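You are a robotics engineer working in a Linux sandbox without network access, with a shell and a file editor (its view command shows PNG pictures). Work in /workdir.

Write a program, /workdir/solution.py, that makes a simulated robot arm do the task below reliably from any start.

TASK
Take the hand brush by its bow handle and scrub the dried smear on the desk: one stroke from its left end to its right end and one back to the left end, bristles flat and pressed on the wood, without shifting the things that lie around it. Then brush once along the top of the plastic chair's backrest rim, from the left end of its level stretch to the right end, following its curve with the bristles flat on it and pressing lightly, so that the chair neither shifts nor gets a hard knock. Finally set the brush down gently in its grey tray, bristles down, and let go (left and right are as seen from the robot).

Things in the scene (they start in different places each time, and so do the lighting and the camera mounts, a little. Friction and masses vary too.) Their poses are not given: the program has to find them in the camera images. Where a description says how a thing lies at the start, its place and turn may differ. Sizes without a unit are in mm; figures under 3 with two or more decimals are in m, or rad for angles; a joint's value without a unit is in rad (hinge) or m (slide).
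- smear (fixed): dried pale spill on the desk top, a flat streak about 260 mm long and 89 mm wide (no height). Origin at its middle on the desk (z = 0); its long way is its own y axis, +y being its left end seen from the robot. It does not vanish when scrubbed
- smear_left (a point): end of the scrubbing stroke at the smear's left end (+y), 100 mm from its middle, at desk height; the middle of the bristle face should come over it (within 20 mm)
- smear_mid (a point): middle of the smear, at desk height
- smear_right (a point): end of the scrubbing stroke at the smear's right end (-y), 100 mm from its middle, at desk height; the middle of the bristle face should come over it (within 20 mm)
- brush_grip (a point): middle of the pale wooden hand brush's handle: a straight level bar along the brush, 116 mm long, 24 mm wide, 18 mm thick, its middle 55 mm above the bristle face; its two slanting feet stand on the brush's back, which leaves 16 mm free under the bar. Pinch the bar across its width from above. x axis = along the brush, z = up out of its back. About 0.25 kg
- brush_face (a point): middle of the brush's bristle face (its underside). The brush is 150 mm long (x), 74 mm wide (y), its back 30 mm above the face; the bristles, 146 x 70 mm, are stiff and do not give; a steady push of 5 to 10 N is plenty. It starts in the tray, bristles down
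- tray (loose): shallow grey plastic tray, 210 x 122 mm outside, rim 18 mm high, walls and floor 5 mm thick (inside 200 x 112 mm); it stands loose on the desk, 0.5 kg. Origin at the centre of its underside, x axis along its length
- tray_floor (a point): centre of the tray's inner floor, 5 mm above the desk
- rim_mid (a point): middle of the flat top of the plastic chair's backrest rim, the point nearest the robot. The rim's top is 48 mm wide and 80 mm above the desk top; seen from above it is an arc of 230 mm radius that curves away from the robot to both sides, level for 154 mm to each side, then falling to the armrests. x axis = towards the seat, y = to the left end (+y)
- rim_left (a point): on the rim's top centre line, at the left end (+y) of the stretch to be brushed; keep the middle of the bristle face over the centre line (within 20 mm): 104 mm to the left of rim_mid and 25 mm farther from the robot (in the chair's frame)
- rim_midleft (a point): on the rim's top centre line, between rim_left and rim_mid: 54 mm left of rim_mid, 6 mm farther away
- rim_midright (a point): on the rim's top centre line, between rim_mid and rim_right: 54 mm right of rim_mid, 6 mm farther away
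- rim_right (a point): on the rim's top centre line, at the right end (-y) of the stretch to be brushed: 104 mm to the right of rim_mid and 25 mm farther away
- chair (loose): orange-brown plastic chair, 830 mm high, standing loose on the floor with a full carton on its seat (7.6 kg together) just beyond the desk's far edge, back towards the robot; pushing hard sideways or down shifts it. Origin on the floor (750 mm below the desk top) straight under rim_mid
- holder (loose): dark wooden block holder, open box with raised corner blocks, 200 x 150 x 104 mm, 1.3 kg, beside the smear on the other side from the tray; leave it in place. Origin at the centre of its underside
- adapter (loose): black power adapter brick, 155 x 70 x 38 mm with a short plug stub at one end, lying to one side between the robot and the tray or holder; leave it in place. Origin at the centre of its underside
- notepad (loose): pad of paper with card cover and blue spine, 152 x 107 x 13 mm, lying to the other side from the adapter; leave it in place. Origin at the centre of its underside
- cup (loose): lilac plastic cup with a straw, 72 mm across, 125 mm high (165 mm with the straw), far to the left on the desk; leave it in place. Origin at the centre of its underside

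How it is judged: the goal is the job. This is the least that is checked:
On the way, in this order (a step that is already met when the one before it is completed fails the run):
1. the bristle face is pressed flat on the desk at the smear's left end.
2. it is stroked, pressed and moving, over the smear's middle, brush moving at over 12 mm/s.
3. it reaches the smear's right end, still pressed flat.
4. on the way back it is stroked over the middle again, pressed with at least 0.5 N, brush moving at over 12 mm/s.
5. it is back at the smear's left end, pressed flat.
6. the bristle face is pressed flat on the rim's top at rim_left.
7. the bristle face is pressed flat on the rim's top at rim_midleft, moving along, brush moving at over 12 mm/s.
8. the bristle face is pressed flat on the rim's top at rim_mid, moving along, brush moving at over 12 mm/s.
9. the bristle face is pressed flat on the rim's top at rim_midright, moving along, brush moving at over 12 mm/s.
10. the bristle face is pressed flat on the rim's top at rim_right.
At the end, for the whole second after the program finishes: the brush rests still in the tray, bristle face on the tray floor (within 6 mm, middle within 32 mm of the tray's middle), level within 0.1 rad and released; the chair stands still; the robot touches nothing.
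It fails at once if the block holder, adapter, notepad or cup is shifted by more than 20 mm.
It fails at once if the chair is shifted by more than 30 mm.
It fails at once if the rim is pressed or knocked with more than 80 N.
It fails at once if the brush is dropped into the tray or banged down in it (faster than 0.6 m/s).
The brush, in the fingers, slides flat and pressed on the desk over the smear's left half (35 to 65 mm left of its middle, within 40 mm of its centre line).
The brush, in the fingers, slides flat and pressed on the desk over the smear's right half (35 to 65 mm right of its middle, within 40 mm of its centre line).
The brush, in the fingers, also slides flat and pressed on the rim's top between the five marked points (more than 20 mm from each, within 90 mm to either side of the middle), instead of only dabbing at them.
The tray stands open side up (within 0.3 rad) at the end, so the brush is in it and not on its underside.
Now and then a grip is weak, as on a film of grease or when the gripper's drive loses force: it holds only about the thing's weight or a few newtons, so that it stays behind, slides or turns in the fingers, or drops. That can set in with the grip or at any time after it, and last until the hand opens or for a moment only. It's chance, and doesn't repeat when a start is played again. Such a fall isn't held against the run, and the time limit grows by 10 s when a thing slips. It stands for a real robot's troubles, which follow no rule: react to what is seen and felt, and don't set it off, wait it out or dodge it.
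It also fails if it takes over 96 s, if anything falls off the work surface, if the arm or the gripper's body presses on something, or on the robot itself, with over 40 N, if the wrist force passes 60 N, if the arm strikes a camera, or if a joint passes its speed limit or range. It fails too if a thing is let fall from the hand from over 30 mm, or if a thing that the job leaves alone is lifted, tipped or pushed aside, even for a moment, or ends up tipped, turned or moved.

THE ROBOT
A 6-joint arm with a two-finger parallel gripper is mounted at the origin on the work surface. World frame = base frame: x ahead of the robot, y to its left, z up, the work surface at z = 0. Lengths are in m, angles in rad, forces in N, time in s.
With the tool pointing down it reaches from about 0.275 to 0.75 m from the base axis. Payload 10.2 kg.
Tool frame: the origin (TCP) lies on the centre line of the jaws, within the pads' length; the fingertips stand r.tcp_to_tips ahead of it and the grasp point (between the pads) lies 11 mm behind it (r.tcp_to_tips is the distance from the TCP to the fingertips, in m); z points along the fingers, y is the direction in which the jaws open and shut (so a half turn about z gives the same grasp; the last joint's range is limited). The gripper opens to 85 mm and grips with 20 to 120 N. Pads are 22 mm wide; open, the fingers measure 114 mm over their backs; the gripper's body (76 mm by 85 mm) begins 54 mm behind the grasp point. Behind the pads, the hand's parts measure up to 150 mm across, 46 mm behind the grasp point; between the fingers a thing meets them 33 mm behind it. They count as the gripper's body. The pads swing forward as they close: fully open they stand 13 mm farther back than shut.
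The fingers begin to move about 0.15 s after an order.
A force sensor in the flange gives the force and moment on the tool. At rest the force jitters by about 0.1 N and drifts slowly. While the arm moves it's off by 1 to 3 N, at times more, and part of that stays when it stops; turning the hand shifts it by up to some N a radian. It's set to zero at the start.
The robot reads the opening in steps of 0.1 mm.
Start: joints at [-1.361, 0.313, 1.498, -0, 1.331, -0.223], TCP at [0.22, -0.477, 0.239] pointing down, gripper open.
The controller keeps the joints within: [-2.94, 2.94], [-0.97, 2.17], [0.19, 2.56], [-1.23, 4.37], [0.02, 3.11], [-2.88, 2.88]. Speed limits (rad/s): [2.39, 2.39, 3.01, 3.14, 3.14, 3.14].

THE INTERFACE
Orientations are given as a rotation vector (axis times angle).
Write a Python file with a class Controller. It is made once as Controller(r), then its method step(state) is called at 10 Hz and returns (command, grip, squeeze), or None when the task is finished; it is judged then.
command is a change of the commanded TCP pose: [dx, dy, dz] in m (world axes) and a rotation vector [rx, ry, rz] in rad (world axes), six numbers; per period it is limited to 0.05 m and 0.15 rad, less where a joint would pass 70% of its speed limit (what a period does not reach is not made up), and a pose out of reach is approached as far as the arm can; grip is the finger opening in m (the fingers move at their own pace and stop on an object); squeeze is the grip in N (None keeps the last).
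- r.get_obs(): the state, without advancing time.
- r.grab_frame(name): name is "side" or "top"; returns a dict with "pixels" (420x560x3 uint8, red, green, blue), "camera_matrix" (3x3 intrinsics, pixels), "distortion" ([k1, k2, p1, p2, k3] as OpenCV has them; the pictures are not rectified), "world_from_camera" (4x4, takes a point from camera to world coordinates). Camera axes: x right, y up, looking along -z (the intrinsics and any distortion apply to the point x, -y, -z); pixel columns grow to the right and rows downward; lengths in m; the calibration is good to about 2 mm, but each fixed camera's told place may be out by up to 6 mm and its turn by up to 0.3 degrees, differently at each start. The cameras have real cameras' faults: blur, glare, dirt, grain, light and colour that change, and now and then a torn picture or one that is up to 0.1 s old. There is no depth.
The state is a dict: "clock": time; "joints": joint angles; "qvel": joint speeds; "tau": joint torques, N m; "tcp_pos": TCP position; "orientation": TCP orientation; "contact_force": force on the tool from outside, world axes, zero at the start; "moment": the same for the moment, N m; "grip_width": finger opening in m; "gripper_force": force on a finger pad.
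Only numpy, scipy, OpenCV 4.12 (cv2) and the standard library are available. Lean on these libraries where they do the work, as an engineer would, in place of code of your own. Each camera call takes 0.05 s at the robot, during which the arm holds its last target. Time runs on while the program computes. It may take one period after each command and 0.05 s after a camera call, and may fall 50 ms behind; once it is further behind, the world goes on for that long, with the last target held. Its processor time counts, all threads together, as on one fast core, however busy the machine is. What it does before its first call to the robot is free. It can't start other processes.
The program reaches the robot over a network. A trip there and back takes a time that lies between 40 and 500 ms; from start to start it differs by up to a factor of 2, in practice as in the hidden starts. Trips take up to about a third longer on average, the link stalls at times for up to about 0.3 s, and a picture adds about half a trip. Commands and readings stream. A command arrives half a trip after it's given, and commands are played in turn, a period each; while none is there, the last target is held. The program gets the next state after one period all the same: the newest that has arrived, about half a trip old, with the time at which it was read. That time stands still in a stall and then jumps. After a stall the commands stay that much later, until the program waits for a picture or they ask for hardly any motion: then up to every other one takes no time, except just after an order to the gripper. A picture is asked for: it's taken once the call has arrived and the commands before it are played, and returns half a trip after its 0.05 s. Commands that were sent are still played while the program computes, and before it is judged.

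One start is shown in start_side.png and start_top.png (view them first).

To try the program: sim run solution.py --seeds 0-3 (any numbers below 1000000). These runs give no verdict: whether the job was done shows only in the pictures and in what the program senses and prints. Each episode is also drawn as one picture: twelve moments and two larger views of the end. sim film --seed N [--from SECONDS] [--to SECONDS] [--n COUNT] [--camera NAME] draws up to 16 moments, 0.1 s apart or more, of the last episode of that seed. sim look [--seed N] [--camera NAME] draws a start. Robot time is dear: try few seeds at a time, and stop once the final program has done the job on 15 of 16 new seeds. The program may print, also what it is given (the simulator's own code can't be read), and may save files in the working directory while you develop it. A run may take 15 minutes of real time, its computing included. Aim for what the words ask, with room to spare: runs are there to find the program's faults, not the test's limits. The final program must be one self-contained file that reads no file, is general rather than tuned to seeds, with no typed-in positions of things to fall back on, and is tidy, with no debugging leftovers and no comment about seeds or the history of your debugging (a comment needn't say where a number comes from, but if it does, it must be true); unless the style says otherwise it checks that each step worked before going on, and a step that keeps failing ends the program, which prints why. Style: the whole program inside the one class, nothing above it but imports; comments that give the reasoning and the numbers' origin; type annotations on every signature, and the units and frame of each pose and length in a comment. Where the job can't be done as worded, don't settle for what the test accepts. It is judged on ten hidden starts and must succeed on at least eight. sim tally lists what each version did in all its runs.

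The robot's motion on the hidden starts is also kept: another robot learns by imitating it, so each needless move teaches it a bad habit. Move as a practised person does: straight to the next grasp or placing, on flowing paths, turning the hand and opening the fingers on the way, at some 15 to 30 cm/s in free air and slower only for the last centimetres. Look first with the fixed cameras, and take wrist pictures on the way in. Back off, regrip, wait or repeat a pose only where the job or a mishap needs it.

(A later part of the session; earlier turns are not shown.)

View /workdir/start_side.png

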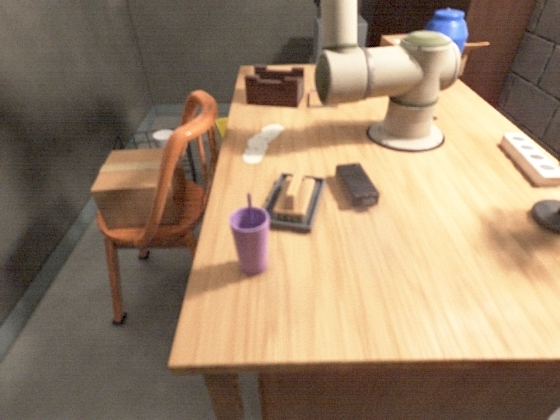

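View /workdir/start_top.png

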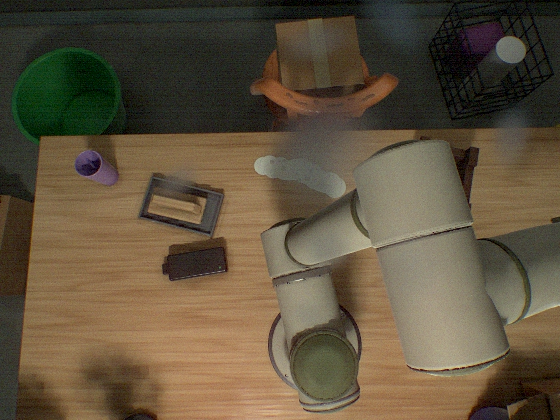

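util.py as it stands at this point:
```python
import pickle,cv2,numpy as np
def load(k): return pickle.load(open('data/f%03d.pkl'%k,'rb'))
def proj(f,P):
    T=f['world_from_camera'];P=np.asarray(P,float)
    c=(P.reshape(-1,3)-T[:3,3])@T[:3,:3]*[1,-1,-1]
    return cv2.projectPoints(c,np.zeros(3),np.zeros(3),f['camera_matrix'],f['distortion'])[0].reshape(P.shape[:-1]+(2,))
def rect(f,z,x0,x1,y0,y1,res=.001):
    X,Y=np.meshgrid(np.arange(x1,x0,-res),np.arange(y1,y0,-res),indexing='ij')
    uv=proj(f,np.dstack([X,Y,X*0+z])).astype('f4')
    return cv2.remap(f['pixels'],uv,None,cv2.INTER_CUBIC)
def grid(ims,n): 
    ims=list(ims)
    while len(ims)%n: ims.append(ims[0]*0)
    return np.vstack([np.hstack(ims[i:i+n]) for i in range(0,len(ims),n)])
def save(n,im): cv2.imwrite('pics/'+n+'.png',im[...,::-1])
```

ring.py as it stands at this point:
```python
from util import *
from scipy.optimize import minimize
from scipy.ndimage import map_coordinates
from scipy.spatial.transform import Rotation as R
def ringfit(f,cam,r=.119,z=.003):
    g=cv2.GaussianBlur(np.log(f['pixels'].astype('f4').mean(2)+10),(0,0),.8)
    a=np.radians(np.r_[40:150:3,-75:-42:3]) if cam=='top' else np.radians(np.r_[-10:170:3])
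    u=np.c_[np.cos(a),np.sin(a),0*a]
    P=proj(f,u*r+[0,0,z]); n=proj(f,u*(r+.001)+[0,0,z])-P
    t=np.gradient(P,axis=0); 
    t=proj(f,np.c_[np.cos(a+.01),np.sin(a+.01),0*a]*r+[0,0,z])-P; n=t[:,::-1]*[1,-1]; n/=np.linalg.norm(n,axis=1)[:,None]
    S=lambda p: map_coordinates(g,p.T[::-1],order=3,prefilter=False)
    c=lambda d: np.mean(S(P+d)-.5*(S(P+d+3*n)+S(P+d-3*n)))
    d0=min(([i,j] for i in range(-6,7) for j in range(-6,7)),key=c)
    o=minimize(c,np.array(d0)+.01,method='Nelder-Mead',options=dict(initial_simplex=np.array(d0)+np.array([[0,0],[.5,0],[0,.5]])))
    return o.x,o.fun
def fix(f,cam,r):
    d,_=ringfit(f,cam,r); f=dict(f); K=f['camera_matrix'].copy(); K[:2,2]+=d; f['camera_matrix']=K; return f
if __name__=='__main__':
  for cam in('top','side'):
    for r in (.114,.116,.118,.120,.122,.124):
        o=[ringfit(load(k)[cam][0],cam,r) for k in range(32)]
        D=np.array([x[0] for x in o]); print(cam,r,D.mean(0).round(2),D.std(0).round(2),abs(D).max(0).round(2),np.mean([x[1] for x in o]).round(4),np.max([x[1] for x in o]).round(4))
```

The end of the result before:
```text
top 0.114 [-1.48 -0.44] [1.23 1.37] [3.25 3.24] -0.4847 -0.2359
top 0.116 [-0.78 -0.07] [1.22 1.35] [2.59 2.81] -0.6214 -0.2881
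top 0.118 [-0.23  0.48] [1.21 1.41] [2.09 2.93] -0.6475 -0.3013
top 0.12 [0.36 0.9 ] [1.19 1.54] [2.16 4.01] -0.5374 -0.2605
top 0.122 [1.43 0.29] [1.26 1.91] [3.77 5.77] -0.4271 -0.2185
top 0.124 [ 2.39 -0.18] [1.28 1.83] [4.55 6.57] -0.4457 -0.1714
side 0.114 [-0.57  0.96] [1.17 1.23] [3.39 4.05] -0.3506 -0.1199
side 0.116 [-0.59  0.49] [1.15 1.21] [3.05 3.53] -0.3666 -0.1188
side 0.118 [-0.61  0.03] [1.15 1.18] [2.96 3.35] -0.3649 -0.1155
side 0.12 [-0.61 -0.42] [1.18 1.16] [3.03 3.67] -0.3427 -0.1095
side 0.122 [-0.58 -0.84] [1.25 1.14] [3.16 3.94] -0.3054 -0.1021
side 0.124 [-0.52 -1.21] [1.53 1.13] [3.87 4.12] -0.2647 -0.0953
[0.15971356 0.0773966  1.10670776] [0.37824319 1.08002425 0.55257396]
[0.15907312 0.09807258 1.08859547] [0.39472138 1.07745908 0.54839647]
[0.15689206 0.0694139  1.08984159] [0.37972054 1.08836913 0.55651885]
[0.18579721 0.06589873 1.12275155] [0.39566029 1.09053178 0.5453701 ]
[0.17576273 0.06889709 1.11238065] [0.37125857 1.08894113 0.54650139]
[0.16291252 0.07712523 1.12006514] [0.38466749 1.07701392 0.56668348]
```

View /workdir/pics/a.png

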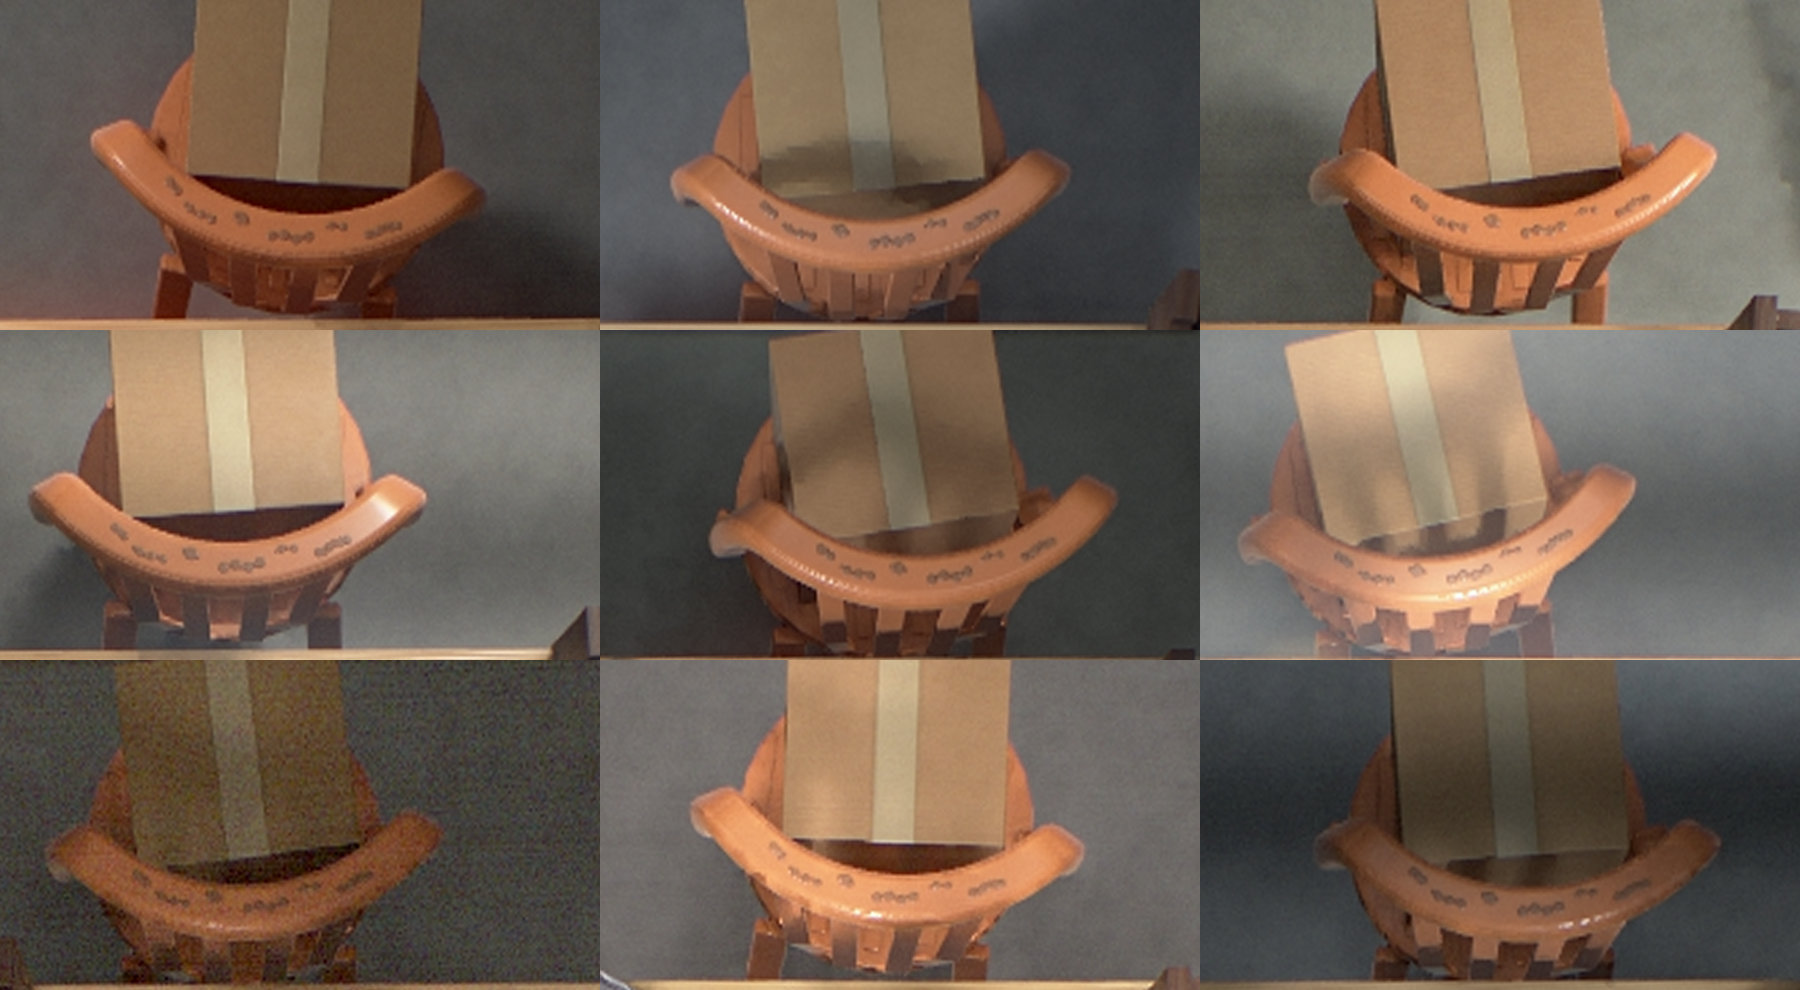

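```bash
cd /workdir; cat > mean.py <<'E'
from util import *
from ring import fix
def local(f,z,pose,hx,hy,res=.001):
    X,Y=np.meshgrid(np.linspace(hx,-hx,int(round(2*hx/res))+1),np.linspace(hy,-hy,int(round(2*hy/res))+1),indexing='ij')
    c,s=np.cos(pose[2]),np.sin(pose[2])
    uv=proj(f,np.dstack([pose[0]+c*X-s*Y,pose[1]+s*X+c*Y,X*0+z])).astype('f4')
    return cv2.remap(f['pixels'],uv,None,cv2.INTER_CUBIC).astype('f4')
from scipy.optimize import minimize
def align(fs,z,p0,hx,hy,feat,mask=None):
    T=feat(local(fs[0],z,p0,hx,hy,.002)); poses=[]
    for f in fs:
        best=(-9,)
        for a in np.arange(-.5,.5,.05):
            I=feat(local(f,z,[p0[0],p0[1],a],hx+.08,hy+.1,.002)); m=cv2.matchTemplate(I,T,cv2.TM_CCOEFF_NORMED); _,v,_,l=cv2.minMaxLoc(m)
            if v>best[0]:
                dx,dy=.08-l[1]*.002,.1-l[0]*.002; best=(v,[p0[0]+np.cos(a)*dx-np.sin(a)*dy,p0[1]+np.sin(a)*dx+np.cos(a)*dy,a])
        poses.append(best[1])
    for it in range(2):
        for i,f in enumerate(fs):
            c=lambda p:-np.corrcoef(feat(local(f,z,p,hx,hy,.002)).ravel(),T.ravel())[0,1]
            poses[i]=minimize(c,poses[i],method='Nelder-Mead',options=dict(initial_simplex=np.array(poses[i])+np.r_[[[0,0,0]],np.diag([.002,.002,.02])],xatol=2e-4,fatol=1e-3)).x
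        T=np.mean([feat(local(f,z,p,hx,hy,.002)) for f,p in zip(fs,poses)],0)
    return np.array(poses)
if __name__=='__main__':
    fs=[fix(load(k).get('clear',load(k)['top'])[0],'top',.1175) if 0 else None for k in range(32)]
    fs=[]
    for k in [5]+list(range(32)):
        d=load(k); f=fix(d['top'][0],'top',.1175)
        if 'clear' in d: f['pixels']=d['clear'][0]['pixels']
        fs.append(f)
    rf=lambda I:cv2.GaussianBlur((I[...,0]-I[...,1])/(I.sum(2)+30),(0,0),1)
    sf=lambda I:cv2.GaussianBlur((I[...,2]-I[...,0])/(I.sum(2)+30),(0,0),1)
    pr=align(fs,.08,[.68,.028,.0],.06,.22,rf); ps=align(fs,0,[.482,.035,0],.055,.145,sf)
    print(np.c_[pr,ps].round(3))
    pickle.dump((fs,pr,ps),open('al.pkl','wb'))
E
python3 mean.py; cat > show.py <<'E'
from mean import *
fs,pr,ps=pickle.load(open('al.pkl','rb'))
def gridl(I,res):
    I=I.clip(0,255).astype('u1').copy(); h,w=I.shape[:2]; st=int(round(.02/res))
    for i in range(h//2%st,h,st): I[i,::4]=255*(i!=h//2)
    for j in range(w//2%st,w,st): I[::4,j]=255*(j!=w//2)
    return I
A=np.mean([local(f,.08,p,.1,.24,.0004) for f,p in zip(fs,pr)],0)
B=np.mean([local(f,0,p,.06,.24,.0004) for f,p in zip(fs,ps)],0)
save('a',np.vstack([gridl(A*1.2,.0004),gridl(B,.0004)]))
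E
python3 show.py
```

View /workdir/pics/a.png

```text
[[ 0.68   0.028  0.001  0.482  0.035  0.001]
 [ 0.682 -0.035 -0.148  0.459  0.017  0.378]
 [ 0.671 -0.014  0.031  0.475 -0.025 -0.196]
 [ 0.689 -0.013 -0.065  0.478 -0.016  0.464]
 [ 0.691  0.013 -0.147  0.472  0.02  -0.081]
 [ 0.69  -0.028  0.015  0.479  0.045  0.466]
 [ 0.68   0.028  0.001  0.482  0.035  0.001]
 [ 0.675  0.056  0.031  0.482  0.031 -0.266]
 [ 0.691  0.015 -0.091  0.471 -0.004  0.496]
 [ 0.681  0.034  0.089  0.46   0.027 -0.107]
 [ 0.686 -0.027 -0.077  0.478  0.046 -0.055]
 [ 0.685 -0.044 -0.1    0.475  0.03  -0.193]
 [ 0.678  0.059  0.125  0.463 -0.046  0.237]
 [ 0.69  -0.013  0.019  0.462 -0.016  0.067]
 [ 0.677  0.037 -0.091  0.469  0.027  0.105]
 [ 0.689  0.066 -0.016  0.476 -0.015 -0.122]
 [ 0.681  0.004 -0.067  0.483 -0.059  0.005]
 [ 0.667  0.01   0.104  0.477  0.043  0.223]
 [ 0.682 -0.059 -0.11   0.485  0.029  0.146]
 [ 0.686  0.009 -0.121  0.48   0.042  0.285]
 [ 0.679  0.012 -0.129  0.47   0.018  0.041]
 [ 0.669 -0.012 -0.026  0.46  -0.055  0.347]
 [ 0.683  0.062 -0.037  0.461  0.032 -0.133]
 [ 0.676 -0.015 -0.066  0.465 -0.039  0.026]
 [ 0.688 -0.    -0.144  0.468 -0.031  0.118]
 [ 0.679  0.003  0.002  0.453  0.028 -0.274]
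 [ 0.687 -0.022 -0.055  0.477 -0.043  0.175]
 [ 0.69  -0.023 -0.097  0.47  -0.041  0.131]
 [ 0.68   0.051  0.015  0.483 -0.027  0.299]
 [ 0.684  0.012 -0.103  0.455  0.046 -0.161]
 [ 0.678 -0.026  0.044  0.481  0.01   0.368]
 [ 0.686 -0.001 -0.112  0.466 -0.007  0.184]
 [ 0.669 -0.037  0.06   0.458 -0.015 -0.081]]
```

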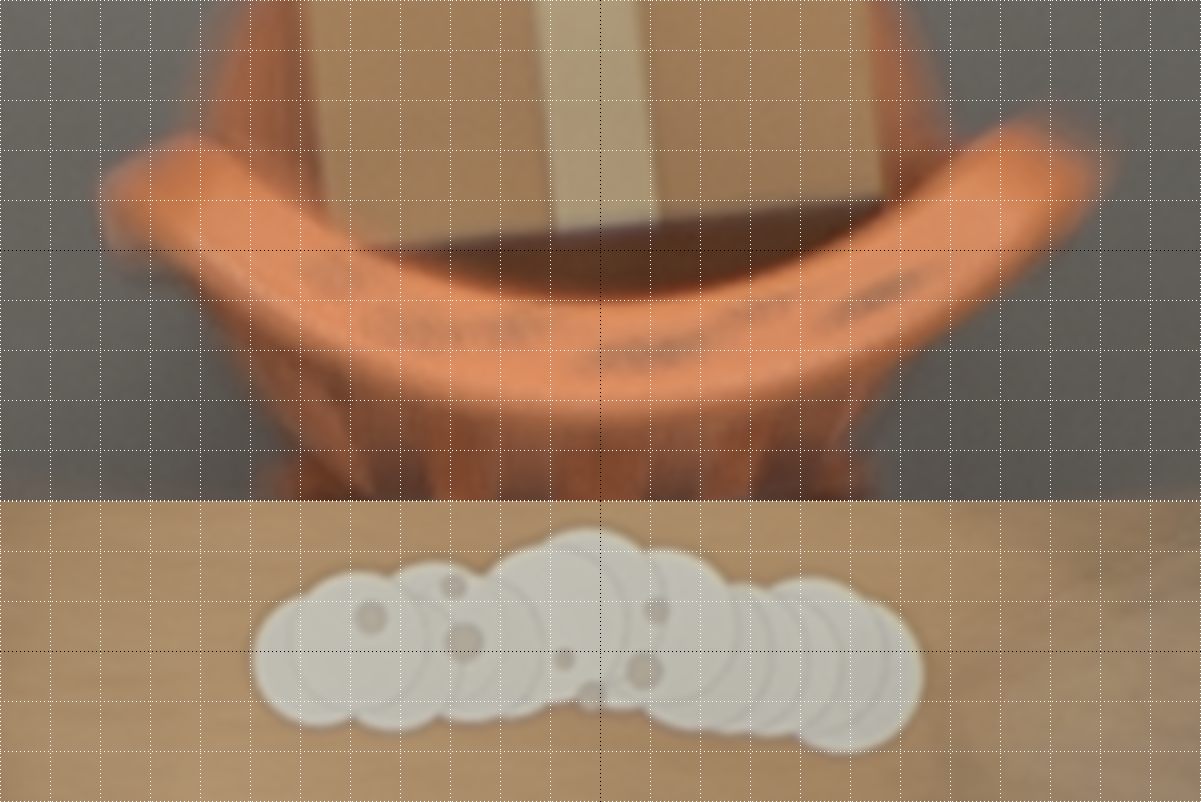

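```bash
cd /workdir; cat > show2.py <<'E'
from mean import *
fs,pr,ps=pickle.load(open('al.pkl','rb'))
res=.0002
B=np.mean([local(f,0,p,.06,.15,res) for f,p in zip(fs,ps)],0)
g=B[...,2]; h=g-cv2.GaussianBlur(g,(0,0),12)
np.save('smear.npy',B)
I=(128+h*25).clip(0,255).astype('u1')
cv2.imwrite('pics/a.png',I)
E
python3 show2.py
```

View /workdir/pics/a.png

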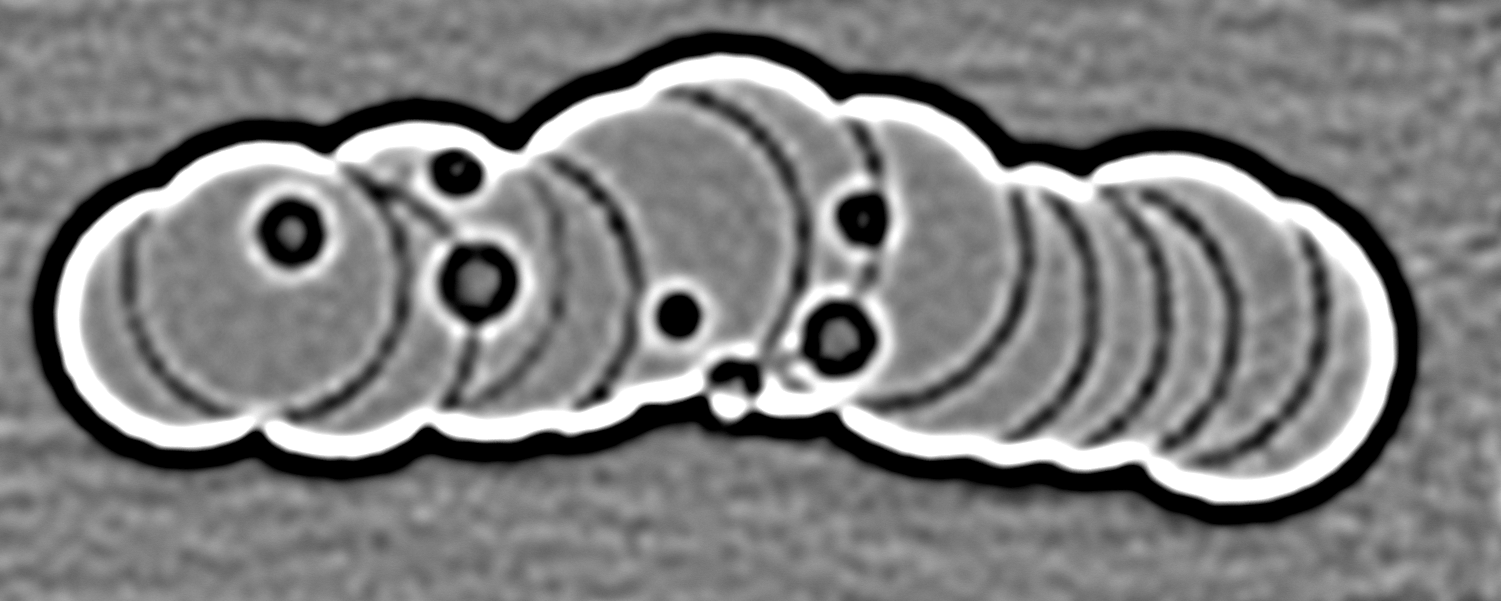

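```bash
cd /workdir; cat > discs.py <<'E'
import numpy as np,cv2
from scipy.optimize import least_squares
B=np.load('smear.npy'); g=B[...,2]-B[...,0]*.5
lo,hi=np.median(g[:20]),g[280:320,600:640].mean()
m=(g>(lo+hi)/2).astype('u1'); c=max(cv2.findContours(m,cv2.RETR_EXTERNAL,cv2.CHAIN_APPROX_NONE)[0],key=len)[:,0].astype(float)
c=c[~((abs(c[:,0]-735)<50)&(c[:,1]>300))]
d0=np.array([(187,315,135),(268,280,140),(342,325,135),(420,255,135),(490,305,135),(565,290,135),(648,245,155),(724,210,158),(800,265,150),(880,252,150),(950,300,148),(1020,315,150),(1090,325,145),(1170,305,152),(1243,350,153)],float)
f=lambda p:np.r_[(np.linalg.norm(c[:,None]-p.reshape(-1,3)[:,:2],axis=2)-p[2::3]).min(1),(p-d0.ravel())*.1]
o=least_squares(f,d0.ravel()); d=o.x.reshape(-1,3); D=np.c_[(300-d[:,1])*.2,(750-d[:,0])*.2,d[:,2]*.2]
print(D.round(1),np.std(o.fun)*.2)
i=[0,1,2,3,6,7,9,13,14]; k=np.arange(15)
A=np.c_[np.ones(15),k,D[:,0]][i]; s=np.linalg.lstsq(A,D[i,1],rcond=None)[0]; print(s,(A@s-D[i,1]).round(2))
for a in np.arange(-.14,.05,.02):
    x=D[:,0]*np.cos(a)+D[:,1]*np.sin(a); y=-D[:,0]*np.sin(a)+D[:,1]*np.cos(a)
    print(round(a,2),(x+D[:,2]).max().round(1),(x-D[:,2]).min().round(1),((y+D[:,2]).max()-(y-D[:,2]).min()).round(1),x.mean().round(1))
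E
python3 discs.py
cat > rimfit.py <<'E'
from mean import *
fs,pr,ps=pickle.load(open('al.pkl','rb'))
# re-align on the dirt marks and rim only
hx,hy=.06,.22
X,Y=np.meshgrid(np.linspace(hx,-hx,61),np.linspace(hy,-hy,221),indexing='ij')
M=(abs(np.hypot(X-.189,Y)-.23)<.017)&(abs(Y)<.14)
def ft(I):
    g=np.log(I[...,0]+10); return (cv2.GaussianBlur(g,(0,0),1)-cv2.GaussianBlur(g,(0,0),4))[M]
T=ft(local(fs[0],.08,pr[0],hx,hy,.002))
def slide(p,a):
    c=p[:2]+.189*np.array([np.cos(p[2]),np.sin(p[2])]); return np.r_[c-.189*np.array([np.cos(p[2]+a),np.sin(p[2]+a)]),p[2]+a]
for it in range(2):
  for i,f in enumerate(fs):
    c=lambda p:-np.corrcoef(ft(local(f,.08,p,hx,hy,.002)),T)[0,1]
    p=min((slide(pr[i],a) for a in np.arange(-.15,.15,.015)),key=c)
    o=minimize(c,p,method='Nelder-Mead',options=dict(initial_simplex=p+np.r_[[[0,0,0]],np.diag([.002,.002,.02])],xatol=2e-4,fatol=1e-3)); pr[i]=o.x
    if it: print(i-1,o.x.round(3),round(o.fun,2))
  T=np.mean([ft(local(f,.08,p,hx,hy,.002)) for f,p in zip(fs,pr)],0)
pickle.dump((fs,pr,ps),open('al.pkl','wb'))
E
python3 rimfit.py; python3 show.py
```

View /workdir/pics/a.png

```text
[[ -3.4 112.3  26.6]
 [  2.2  96.3  29.4]
 [ -3.6  82.5  28.3]
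 [  6.5  66.5  29. ]
 [  1.1  52.1  29.6]
 [  0.2  37.5  27. ]
 [ 10.7  21.   31.7]
 [ 17.2   5.2  31.8]
 [  7.6  -9.1  30.9]
 [  9.1 -23.8  31.7]
 [ -0.8 -38.   30.8]
 [ -3.  -53.5  30. ]
 [ -4.4 -67.7  29.5]
 [ -2.4 -83.   31.7]
 [ -9.3 -97.2  31.2]] 0.08999718952597659
[ 1.11968882e+02 -1.50063251e+01 -9.49598826e-02] [-0.04  0.41 -0.22 -0.15 -0.05  0.06 -0.13  0.16 -0.03]
-0.14 48.1 -45.7 266.1 0.9
-0.12 48.2 -43.4 266.5 1.0
-0.1 48.4 -41.2 266.9 1.2
-0.08 48.5 -39.0 267.1 1.3
-0.06 48.6 -36.8 267.3 1.4
-0.04 48.7 -36.7 267.4 1.6
-0.02 48.9 -38.6 267.4 1.7
0.0 49.0 -40.6 267.3 1.8
0.02 49.1 -42.5 267.2 2.0
0.04 49.2 -44.4 266.9 2.1
-1 [0.68  0.028 0.001] -0.96
0 [ 0.684 -0.031 -0.157] -0.95
1 [ 0.677 -0.033  0.064] -0.96
2 [ 0.688 -0.013 -0.059] -0.97
3 [ 0.687  0.027 -0.161] -0.97
4 [ 0.689 -0.039  0.044] -0.97
5 [0.68  0.028 0.001] -0.96
6 [0.675 0.058 0.027] -0.96
7 [ 0.689  0.021 -0.095] -0.92
8 [0.684 0.024 0.105] -0.94
9 [ 0.687 -0.027 -0.082] -0.96
10 [ 0.687 -0.049 -0.098] -0.96
11 [0.68  0.056 0.129] -0.94
12 [ 0.691 -0.027  0.026] -0.97
13 [ 0.674  0.045 -0.088] -0.98
14 [ 0.686  0.074 -0.028] -0.93
15 [ 0.676  0.01  -0.069] -0.97
16 [ 0.673 -0.004  0.118] -0.96
17 [ 0.685 -0.069 -0.114] -0.97
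18 [ 0.683  0.018 -0.129] -0.95
19 [ 0.678  0.024 -0.154] -0.97
20 [ 0.671 -0.017 -0.023] -0.95
21 [ 0.677  0.068 -0.034] -0.94
22 [ 0.673 -0.017 -0.05 ] -0.95
23 [ 0.686  0.014 -0.167] -0.91
24 [ 0.677 -0.009  0.034] -0.98
25 [ 0.687 -0.024 -0.054] -0.92
26 [ 0.69  -0.023 -0.097] -0.95
27 [0.676 0.05  0.029] -0.87
28 [ 0.683  0.023 -0.122] -0.89
29 [ 0.677 -0.053  0.127] -0.96
30 [ 0.687  0.005 -0.123] -0.97
31 [ 0.675 -0.058  0.103] -0.95
```

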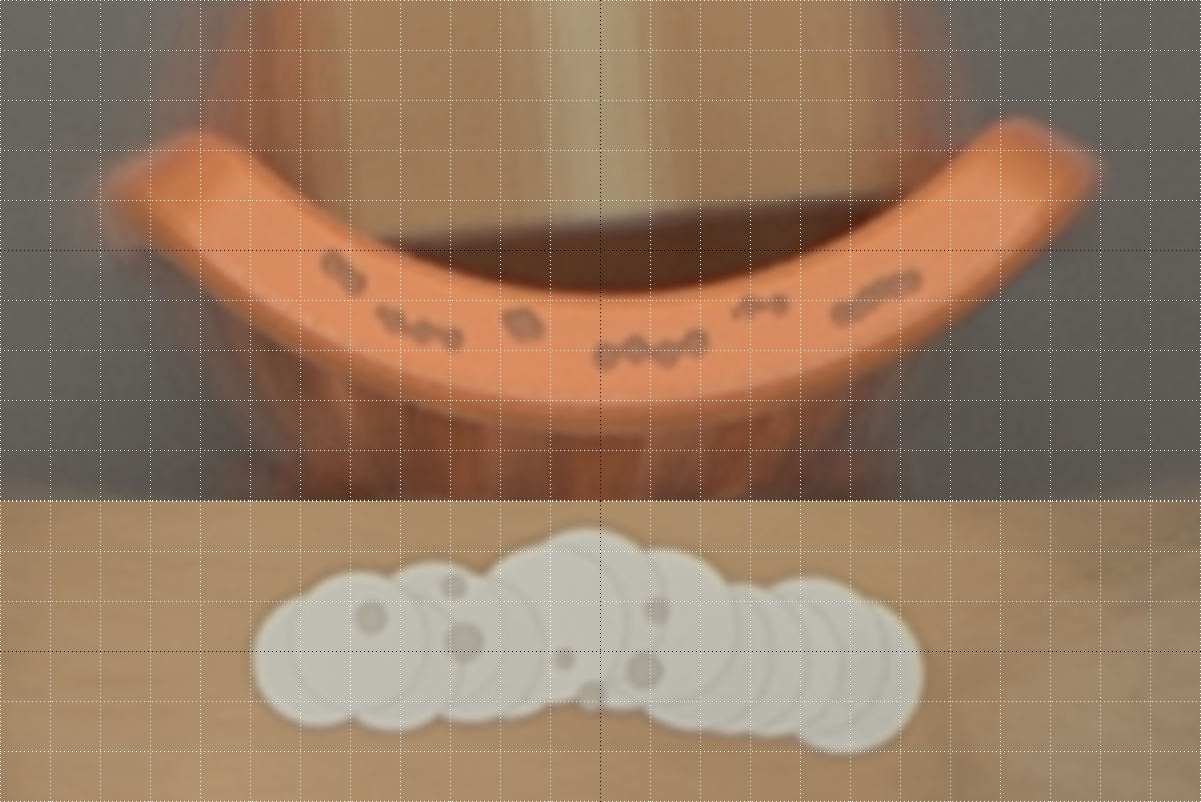

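```bash
cd /workdir; python3 - <<'E'
import numpy as np
D=np.array([[-3.4,112.3,26.6],[2.2,96.3,29.4],[-3.6,82.5,28.3],[6.5,66.5,29],[1.1,52.1,29.6],[.2,37.5,27],[10.7,21,31.7],[17.2,5.2,31.8],[7.6,-9.1,30.9],[9.1,-23.8,31.7],[-.8,-38,30.8],[-3,-53.5,30],[-4.4,-67.7,29.5],[-2.4,-83,31.7],[-9.3,-97.2,31.2]])
a=-.097;x=D[:,0]*np.cos(a)+D[:,1]*np.sin(a); y=-D[:,0]*np.sin(a)+D[:,1]*np.cos(a)
print((x-2).round().astype(int).tolist(),(y-6.9).round(1),D[:,2].round().astype(int).tolist())
px=np.array([(333,263),(353,283),(385,316),(397,324),(425,331),(452,339),(514,321),(530,328),(605,356),(636,348),(667,355),(696,342),(750,306),(778,304),(843,313),(864,299),(884,289),(910,281)],float)
P=np.c_[(250-px[:,1])*.4,(600-px[:,0])*.4]
# arc centre from inner edge points
E=np.array([(250,162),(320,211),(400,249),(500,281),(610,293),(700,286),(800,258),(900,209),(960,165)],float);E=np.c_[(250-E[:,1])*.4,(600-E[:,0])*.4]
from scipy.optimize import least_squares
o=least_squares(lambda p:np.linalg.norm(E-p[:2],axis=1)-p[2],[190,0,206]);print(o.x,o.fun.round(1))
c=np.array([190,o.x[1]]);d=P-c
print(np.c_[np.arctan2(d[:,1],-d[:,0])+.02,np.linalg.norm(d,axis=1)-230].round(3))
a=.02;m=c-230*np.array([np.cos(a),np.sin(a)]);Q=(P-m)@np.array([[np.cos(a),-np.sin(a)],[np.sin(a),np.cos(a)]]);print(m,Q.round().astype(int).tolist())
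for e in [(195,132),(105,185),(1018,120),(1100,165)]:
    d=np.array([(250-e[1])*.4,(600-e[0])*.4])-c;print(np.arctan2(d[1],-d[0])+.02,np.linalg.norm(d))
E
```

```text
[-16, -9, -14, -2, -6, -5, 7, 15, 6, 9, 1, 0, 0, 4, -2] [ 1.045e+02  8.920e+01  7.490e+01  5.990e+01  4.510e+01  3.040e+01
  1.500e+01 -1.000e-01 -1.520e+01 -2.970e+01 -4.480e+01 -6.040e+01
 -7.470e+01 -8.970e+01 -1.045e+02] [27, 29, 28, 29, 30, 27, 32, 32, 31, 32, 31, 30, 30, 32, 31]
[204.05564053  -3.32532589 220.9598492 ] [ 0.5 -0.  -0.9 -0.2  0.3  0.6  0.   0.  -0.3]
[[  0.534  -5.878]
 [  0.486  -2.58 ]
 [  0.411   4.111]
 [  0.387   5.306]
 [  0.338   4.176]
 [  0.29    4.104]
 [  0.191  -8.366]
 [  0.161  -6.593]
 [  0.026   2.404]
 [ -0.028  -0.533]
 [ -0.081   3.185]
 [ -0.133  -0.504]
 [ -0.241 -10.169]
 [ -0.29   -7.78 ]
 [ -0.391   4.784]
 [ -0.434   3.222]
 [ -0.472   3.306]
 [ -0.518   5.644]]
[-39.95400153  -7.92501923] [[37, 114], [29, 106], [15, 94], [12, 89], [9, 78], [6, 67], [12, 42], [9, 36], [-2, 6], [1, -6], [-2, -19], [3, -31], [17, -52], [17, -64], [13, -90], [18, -98], [22, -106], [25, -117]]
0.8783727783792403 218.4589283607376
0.9072149670877158 259.6688022165491
-0.8509024772545256 214.24030623290884
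-0.8802228404865362 251.03172595592162
```

```bash
cd /workdir; cat > vis.py <<'E'
import itertools
from typing import Any, Callable, Generator, Optional

import cv2
import numpy as np
from scipy.optimize import least_squares, minimize
from scipy.spatial.transform import Rotation


class Controller:
    # ------------------------------------------------------------------ camera geometry

    @staticmethod
    def place(pose: np.ndarray, points: np.ndarray) -> np.ndarray:
        """Take points (..., 2 or 3) [m] from the frame of a planar pose to the frame the pose is given in."""
        out = np.array(points, float)
        c, s = np.cos(pose[2]), np.sin(pose[2])
        out[..., :2] = out[..., :2] @ np.array([[c, s], [-s, c]]) + pose[:2]
        return out

    @staticmethod
    def project(frame: dict, points: np.ndarray) -> np.ndarray:
        """World points (..., 3) [m] to pixels (..., 2) [column, row]."""
        pose = frame["world_from_camera"]
        seen = (points.reshape(-1, 3) - pose[:3, 3]) @ pose[:3, :3] * [1, -1, -1]
        pixels, _ = cv2.projectPoints(seen, np.zeros(3), np.zeros(3), frame["camera_matrix"], frame["distortion"])
        return pixels.reshape(points.shape[:-1] + (2,))

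    def plan_view(self, frame: dict, centre: np.ndarray, half: np.ndarray, z: float) -> np.ndarray:
        """The level plane at height z [m] within centre +- half [m, world x y], one CELL to a pixel.

        Columns run along world x and rows along world y, so a world pose is also a pose in the view.
        """
        nx, ny = np.round(np.asarray(half) / self.CELL).astype(int)
        cells = np.stack(np.meshgrid(np.arange(-nx, nx + 1), np.arange(-ny, ny + 1), [0]), -1)[:, :, 0]
        # The plane-to-picture map of OpenCV's undistortion is the map wanted here.
        pose = frame["world_from_camera"]
        corner = np.r_[centre[:2] - np.array([nx, ny]) * self.CELL, z]
        plane = np.c_[[self.CELL, 0, 0], [0, self.CELL, 0], corner - pose[:3, 3]]
        ray_from_cell = np.diag([1.0, -1.0, -1.0]) @ pose[:3, :3].T @ plane
        maps = cv2.initUndistortRectifyMap(frame["camera_matrix"], frame["distortion"], np.linalg.inv(ray_from_cell),
                                           np.eye(3), (2 * nx + 1, 2 * ny + 1), cv2.CV_32FC1)
        return cv2.remap(frame["pixels"].astype(np.float32), *maps, cv2.INTER_LINEAR, borderMode=cv2.BORDER_REPLICATE)

    CELL = 0.002

    def cells(self, half_x: float, half_y: float) -> tuple[np.ndarray, np.ndarray]:
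        """Local x and y [m] of every pixel of a template that spans +-half_x, +-half_y [m]."""
        nx, ny = round(half_x / self.CELL), round(half_y / self.CELL)
        return np.meshgrid(np.arange(-nx, nx + 1) * self.CELL, np.arange(-ny, ny + 1) * self.CELL)

    @staticmethod
    def band(image: np.ndarray, coarse: float) -> np.ndarray:
        """Band-pass: drops the grain below one cell and the shading above `coarse` cells."""
        image = image.astype(np.float32)
        return cv2.GaussianBlur(image, (0, 0), 1.0) - cv2.GaussianBlur(image, (0, 0), coarse)

    def match(self, view: np.ndarray, centre: np.ndarray, template: np.ndarray, yaws: np.ndarray) -> tuple[np.ndarray, float]:
        """Best world pose of a template in a plan view about `centre` [m, world], and its score (at most 1)."""
        template = (template / np.abs(template).sum()).astype(np.float32)
        size = np.array(template.shape[::-1])
        middle = (np.array(view.shape[::-1]) - 1) / 2

        def warp(pose: np.ndarray, origin: np.ndarray) -> np.ndarray:
            matrix = cv2.getRotationMatrix2D((size - 1) / 2, -np.degrees(pose[2]), 1.0)
            matrix[:, 2] += origin + pose[:2] - (size - 1) / 2
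            return matrix

        def cost(pose: np.ndarray) -> float:
            cut = cv2.warpAffine(view, warp(pose, middle), size, flags=cv2.INTER_LINEAR | cv2.WARP_INVERSE_MAP)
            return -float((cut * template).sum())

        side = int(np.hypot(*size)) | 1
        best, start = -np.inf, np.zeros(3)
        for yaw in yaws:
            turned = cv2.warpAffine(template, warp(np.array([0, 0, yaw]), np.full(2, side // 2)), (side, side))
            _, score, _, at = cv2.minMaxLoc(cv2.filter2D(view, -1, turned, borderType=cv2.BORDER_CONSTANT))
            if score > best:
                best, start = score, np.r_[at - middle, yaw]
        n = 3 if len(yaws) > 1 else 2
        fit = minimize(lambda p: cost(np.r_[p, start[n:]]), start[:n], method="Nelder-Mead",
                       options={"initial_simplex": start[:n] + np.diag([0.7, 0.7, 0.02, 0])[[3, 0, 1, 2][:n + 1], :n], "xatol": 0.05})
        pose = np.r_[fit.x, start[n:]]
        return np.r_[centre[:2] + pose[:2] * self.CELL, pose[2]], -fit.fun

    @staticmethod
    def saturate(view: np.ndarray, share: float = 90) -> np.ndarray:
        return np.tanh(view / (np.percentile(np.abs(view), share) + 1e-6)).astype(np.float32)

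    def base_shift(self, frame: dict) -> np.ndarray:
        x, y = self.cells(0.14, 0.14)
        ring = np.exp(-0.5 * ((np.hypot(x, y) - 0.1175) / 0.003) ** 2)
        view = -np.log(self.plan_view(frame, np.zeros(2), [0.17, 0.18], 0.003).mean(2) + 10)
        camera = frame["world_from_camera"][:3, 3]
        a = np.degrees(np.arctan2(y, x))
        seen = ((a > 40) & (a < 150)) | ((a > -75) & (a < -42)) if camera[2] > camera[1] else (a > -10) & (a < 170)
        pose, score = self.match(self.saturate(self.band(view, 3), 97), np.zeros(2), self.band(ring, 3) * seen, np.zeros(1))
        shift = np.diff(self.project(frame, np.array([[0, 0, 0.003], [*pose[:2], 0.003]])), axis=0)[0]
        return shift, score

    SMEAR_X = np.array([-16, -9, -14, -2, -6, -5, 7, 15, 6, 9, 1, 0, 0, 4, -2]) / 1000
    SMEAR_R = np.array([27, 29, 28, 29, 30, 27, 32, 32, 31, 32, 31, 30, 30, 32, 31]) / 1000
    SCUFFS = np.array([[37, 114], [29, 106], [15, 94], [12, 89], [9, 78], [6, 67], [12, 42], [9, 36], [-2, 6], [1, -6], [-2, -19], [3, -31], [17, -52], [17, -64], [13, -90], [18, -98], [22, -106], [25, -117]]) / 1000

    def find_smear(self, frame: dict) -> tuple[np.ndarray, float]:
        x, y = self.cells(0.066, 0.152)
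        blots = zip(self.SMEAR_X, np.linspace(0.105, -0.105, 15), self.SMEAR_R)
        shape = np.any([np.hypot(x - bx, y - by) < br for bx, by, br in blots], axis=0)
        centre = np.array([0.45, 0.0])
        view = np.log(self.plan_view(frame, centre, [0.16, 0.32], 0.0) + 10)
        pale = view[..., 2] - 0.7 * view[..., 0]
        return self.match(self.saturate(self.band(pale, 4)), centre, self.band(shape, 4), np.arange(-0.7, 0.71, 0.07))

    def find_rim(self, frame: dict) -> tuple[np.ndarray, float]:
        x, y = self.cells(0.12, 0.23)
        off, along = np.hypot(x - 0.23, y) - 0.23, np.arctan2(y, 0.23 - x)
        shape = (off > -0.022) & (off < 0.028) & (np.abs(along) < 0.865)
        centre = np.array([0.68, 0.0])
        view = self.plan_view(frame, centre, [0.16, 0.36], 0.08)
        rough, score = self.match(self.saturate(self.band(view[..., 0] - view[..., 1], 5)), centre, self.band(shape, 5), np.arange(-0.4, 0.41, 0.05))
        scuffs = np.any([np.hypot(x - sx, y - sy) < 0.005 for sx, sy in self.SCUFFS], axis=0)
        view = -np.log(self.plan_view(frame, rough, [0.09, 0.18], 0.08)[..., 0] + 10)
        fine, s2 = self.match(self.saturate(self.band(view, 3), 70), rough, self.band(scuffs, 3) * (np.abs(off) < 0.018), rough[2] + np.arange(-0.12, 0.121, 0.03))
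        return rough, score, fine, s2

    def rough_tray(self, frame, centre):
        x, y = self.cells(0.14, 0.14)
        view = np.log(self.plan_view(frame, centre, [0.24, 0.3], 0.012) + 10)
        dark = 0.5*view[..., 2] - view[..., 0]
        shape = (np.abs(x) < 0.105) & (np.abs(y) < 0.061) & ~((np.abs(x) < 0.075) & (np.abs(y) < 0.037))
        return self.match(self.saturate(self.band(dark, 8)), centre, self.band(shape, 8), np.arange(0, np.pi, .13))
E
cat > t1.py <<'E'
from util import *; from vis import Controller; import time, ring
np.set_printoptions(suppress=True,linewidth=200,precision=3)
cv2.setNumThreads(1)
c=Controller(); fs,pr,ps=pickle.load(open('al.pkl','rb'))
for k in range(32):
    d=load(k); t=time.time(); o=[]
    for n in('top','side'):
        f=d[n][0]; s,q=c.base_shift(f); o+=[(s-ring.ringfit(f,n,.1175)[0]).round(1),round(q,2)]; f['camera_matrix'][:2,2]+=s
    f=d['top'][0]; t1=time.time()
    sm,q=c.find_smear(f); t2=time.time(); a,qa,b,qb=c.find_rim(f); t3=time.time()
    smt=np.r_[c.place(ps[k+1],[.0027,.0067]),ps[k+1][2]-.097]; rt=np.r_[c.place(pr[k+1],[-.04,-.0079]),pr[k+1][2]+.02]
    print(k,*o,'|',sm-smt,round(q,2),'|',a-rt,round(qa,2),b-rt,round(qb,2),np.array([t1-t,t2-t1,t3-t2]).round(2))
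E
python3 t1.py
```

```text
0 [-0.4 -0.2] 0.63 [-0.1 -0.1] 0.59 | [-0.001 -0.001  0.   ] 0.66 | [-0.001  0.002 -0.004] 0.52 [-0.    -0.001 -0.004] 0.61 [0.05 0.08 0.14]
1 [-0.1 -0.4] 0.6 [-0.1  0.1] 0.59 | [-0.002 -0.002 -0.004] 0.63 | [-0.002  0.004 -0.003] 0.53 [-0.001 -0.    -0.004] 0.57 [0.05 0.08 0.14]
2 [-0.3 -0.2] 0.66 [ 0.2 -0.3] 0.57 | [-0.    -0.001  0.001] 0.6 | [ 0.001  0.005 -0.013] 0.45 [-0.    -0.001 -0.006] 0.61 [0.04 0.08 0.13]
3 [0.2 0.6] 0.54 [-0.1  0.1] 0.61 | [0.001 0.001 0.   ] 0.67 | [ 0.006  0.006 -0.012] 0.48 [ 0.002  0.    -0.001] 0.67 [0.04 0.08 0.13]
4 [ 0.1 -0.3] 0.58 [ 0.2 -0.1] 0.55 | [-0.001 -0.    -0.003] 0.72 | [-0.     0.002 -0.004] 0.49 [ 0.     0.    -0.003] 0.65 [0.04 0.08 0.14]
5 [0.3 0.6] 0.62 [-0.1  0. ] 0.61 | [ 0.001  0.001 -0.   ] 0.68 | [ 0.002  0.008 -0.021] 0.54 [ 0.002 -0.    -0.002] 0.61 [0.04 0.08 0.13]
6 [0.  0.3] 0.59 [-0.1 -0.1] 0.56 | [ 0.     0.    -0.001] 0.63 | [ 0.001  0.002 -0.001] 0.5 [ 0.002  0.    -0.002] 0.62 [0.04 0.07 0.13]
7 [-0.2 -0.4] 0.64 [ 0.1 -0. ] 0.6 | [-0.001 -0.001 -0.005] 0.65 | [ 0.002  0.002 -0.009] 0.47 [-0.002 -0.001 -0.002] 0.67 [0.04 0.08 0.14]
8 [0.2 0.1] 0.62 [-0.6  0.5] 0.27 | [-0.     0.001  0.002] 0.61 | [ 0.    -0.     0.008] 0.46 [0.001 0.001 0.001] 0.61 [0.04 0.08 0.13]
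9 [ 0.1 -0.1] 0.63 [ 0.1 -0.3] 0.56 | [-0.001 -0.    -0.003] 0.65 | [-0.001  0.006 -0.008] 0.4 [ 0.     0.001 -0.004] 0.58 [0.04 0.08 0.13]
10 [-0.   0.3] 0.66 [-0.2 -0.1] 0.57 | [ 0.    -0.    -0.003] 0.66 | [ 0.001  0.006 -0.015] 0.57 [ 0.002 -0.    -0.004] 0.6 [0.04 0.08 0.13]
11 [0.3 0.6] 0.63 [-0.   0.2] 0.43 | [ 0.001  0.    -0.009] 0.63 | [0.001 0.001 0.004] 0.36 [ 0.003  0.001 -0.001] 0.57 [0.04 0.08 0.14]
12 [-0.3 -0.6] 0.66 [0.1 0.2] 0.56 | [-0.002 -0.002 -0.002] 0.7 | [-0.    -0.001 -0.   ] 0.47 [-0.001 -0.001  0.004] 0.58 [0.05 0.08 0.13]
13 [-0.4 -0.2] 0.64 [-0.   0.1] 0.58 | [-0.001 -0.002 -0.008] 0.71 | [ 0.001  0.008 -0.028] 0.51 [-0.    -0.001 -0.005] 0.6 [0.04 0.08 0.13]
14 [-0.   0.1] 0.67 [-0.1  0.1] 0.58 | [-0.    -0.001  0.   ] 0.72 | [ 0.004 -0.001  0.008] 0.53 [ 0.    -0.001  0.008] 0.65 [0.04 0.08 0.14]
15 [-0.1 -0.1] 0.65 [-0.   0.1] 0.61 | [-0.    -0.     0.002] 0.56 | [ 0.003 -0.001 -0.   ] 0.56 [-0.    -0.     0.002] 0.57 [0.04 0.08 0.14]
16 [0.2 0.1] 0.67 [0.1 0.3] 0.42 | [0. 0. 0.] 0.7 | [ 0.001 -0.002  0.004] 0.51 [ 0.001  0.    -0.   ] 0.66 [0.05 0.08 0.14]
17 [0.1 0.3] 0.66 [0.  0.3] 0.54 | [ 0.001  0.    -0.003] 0.67 | [ 0.001  0.005 -0.007] 0.54 [ 0.001  0.    -0.004] 0.61 [0.05 0.08 0.15]
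18 [ 0.1 -0.2] 0.6 [ 0.1 -0.3] 0.52 | [-0.001 -0.001 -0.005] 0.72 | [ 0.     0.002 -0.003] 0.42 [ 0.     0.    -0.001] 0.53 [0.04 0.08 0.15]
19 [0.2 0.3] 0.65 [0.4 0. ] 0.48 | [0.001 0.    0.   ] 0.72 | [ 0.002 -0.001  0.005] 0.54 [0.001 0.001 0.002] 0.6 [0.05 0.08 0.14]
20 [ 0.1 -0.1] 0.66 [-0.4 -0.1] 0.35 | [-0.001  0.    -0.001] 0.65 | [-0.001  0.     0.003] 0.45 [0.001 0.    0.003] 0.66 [0.05 0.09 0.15]
21 [-0.2 -0.2] 0.63 [-0.2 -0.1] 0.52 | [-0.001 -0.001  0.001] 0.66 | [ 0.003 -0.     0.005] 0.53 [-0.001 -0.    -0.005] 0.62 [0.05 0.08 0.14]
22 [-0.1 -0.1] 0.44 [-0.1  0.1] 0.6 | [-0. -0.  0.] 0.55 | [ 0.003  0.005 -0.017] 0.47 [-0.001 -0.001  0.   ] 0.64 [0.04 0.08 0.14]
23 [0.2 0.3] 0.66 [0.3 0.1] 0.58 | [ 0.001  0.    -0.001] 0.57 | [0.005 0.001 0.002] 0.39 [ 0.001  0.001 -0.001] 0.65 [0.05 0.08 0.14]
24 [-0.   0.1] 0.62 [0.2 0.1] 0.58 | [0.    0.    0.003] 0.68 | [ 0.002  0.007 -0.016] 0.53 [ 0.001 -0.    -0.005] 0.56 [0.05 0.08 0.13]
25 [0.3 0.1] 0.62 [ 0.1 -0.1] 0.6 | [ 0.001  0.    -0.002] 0.58 | [ 0.003  0.003 -0.005] 0.46 [-0.     0.001  0.002] 0.64 [0.04 0.08 0.14]
26 [0.3 0.5] 0.48 [ 0.3 -0. ] 0.55 | [0.001 0.001 0.002] 0.68 | [ 0.001  0.003 -0.001] 0.5 [ 0.002  0.001 -0.002] 0.61 [0.04 0.08 0.13]
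27 [0.2 0.2] 0.69 [ 0.  -0.2] 0.58 | [ 0.001  0.    -0.002] 0.69 | [ 0.005  0.004 -0.015] 0.43 [-0.  0.  0.] 0.61 [0.04 0.08 0.14]
28 [-0.3 -0. ] 0.64 [-0.3 -0.2] 0.56 | [ 0.    -0.001 -0.   ] 0.73 | [ 0.003 -0.002  0.004] 0.49 [-0.001 -0.001  0.001] 0.63 [0.04 0.08 0.14]
29 [-0.1 -0.3] 0.66 [-0.1 -0.4] 0.56 | [-0.001 -0.    -0.   ] 0.65 | [ 0.001  0.008 -0.019] 0.52 [-0.001 -0.    -0.008] 0.61 [0.04 0.08 0.13]
30 [ 0.  -0.2] 0.62 [0.4 0.2] 0.54 | [-0.001 -0.001 -0.001] 0.74 | [ 0.001 -0.002  0.002] 0.55 [-0.    -0.     0.003] 0.58 [0.04 0.08 0.13]
31 [ 0.1 -0.2] 0.62 [-0.7  0.3] 0.37 | [-0.001  0.     0.001] 0.55 | [-0.001  0.003 -0.001] 0.52 [ 0.     0.    -0.004] 0.54 [0.05 0.08 0.14]
```

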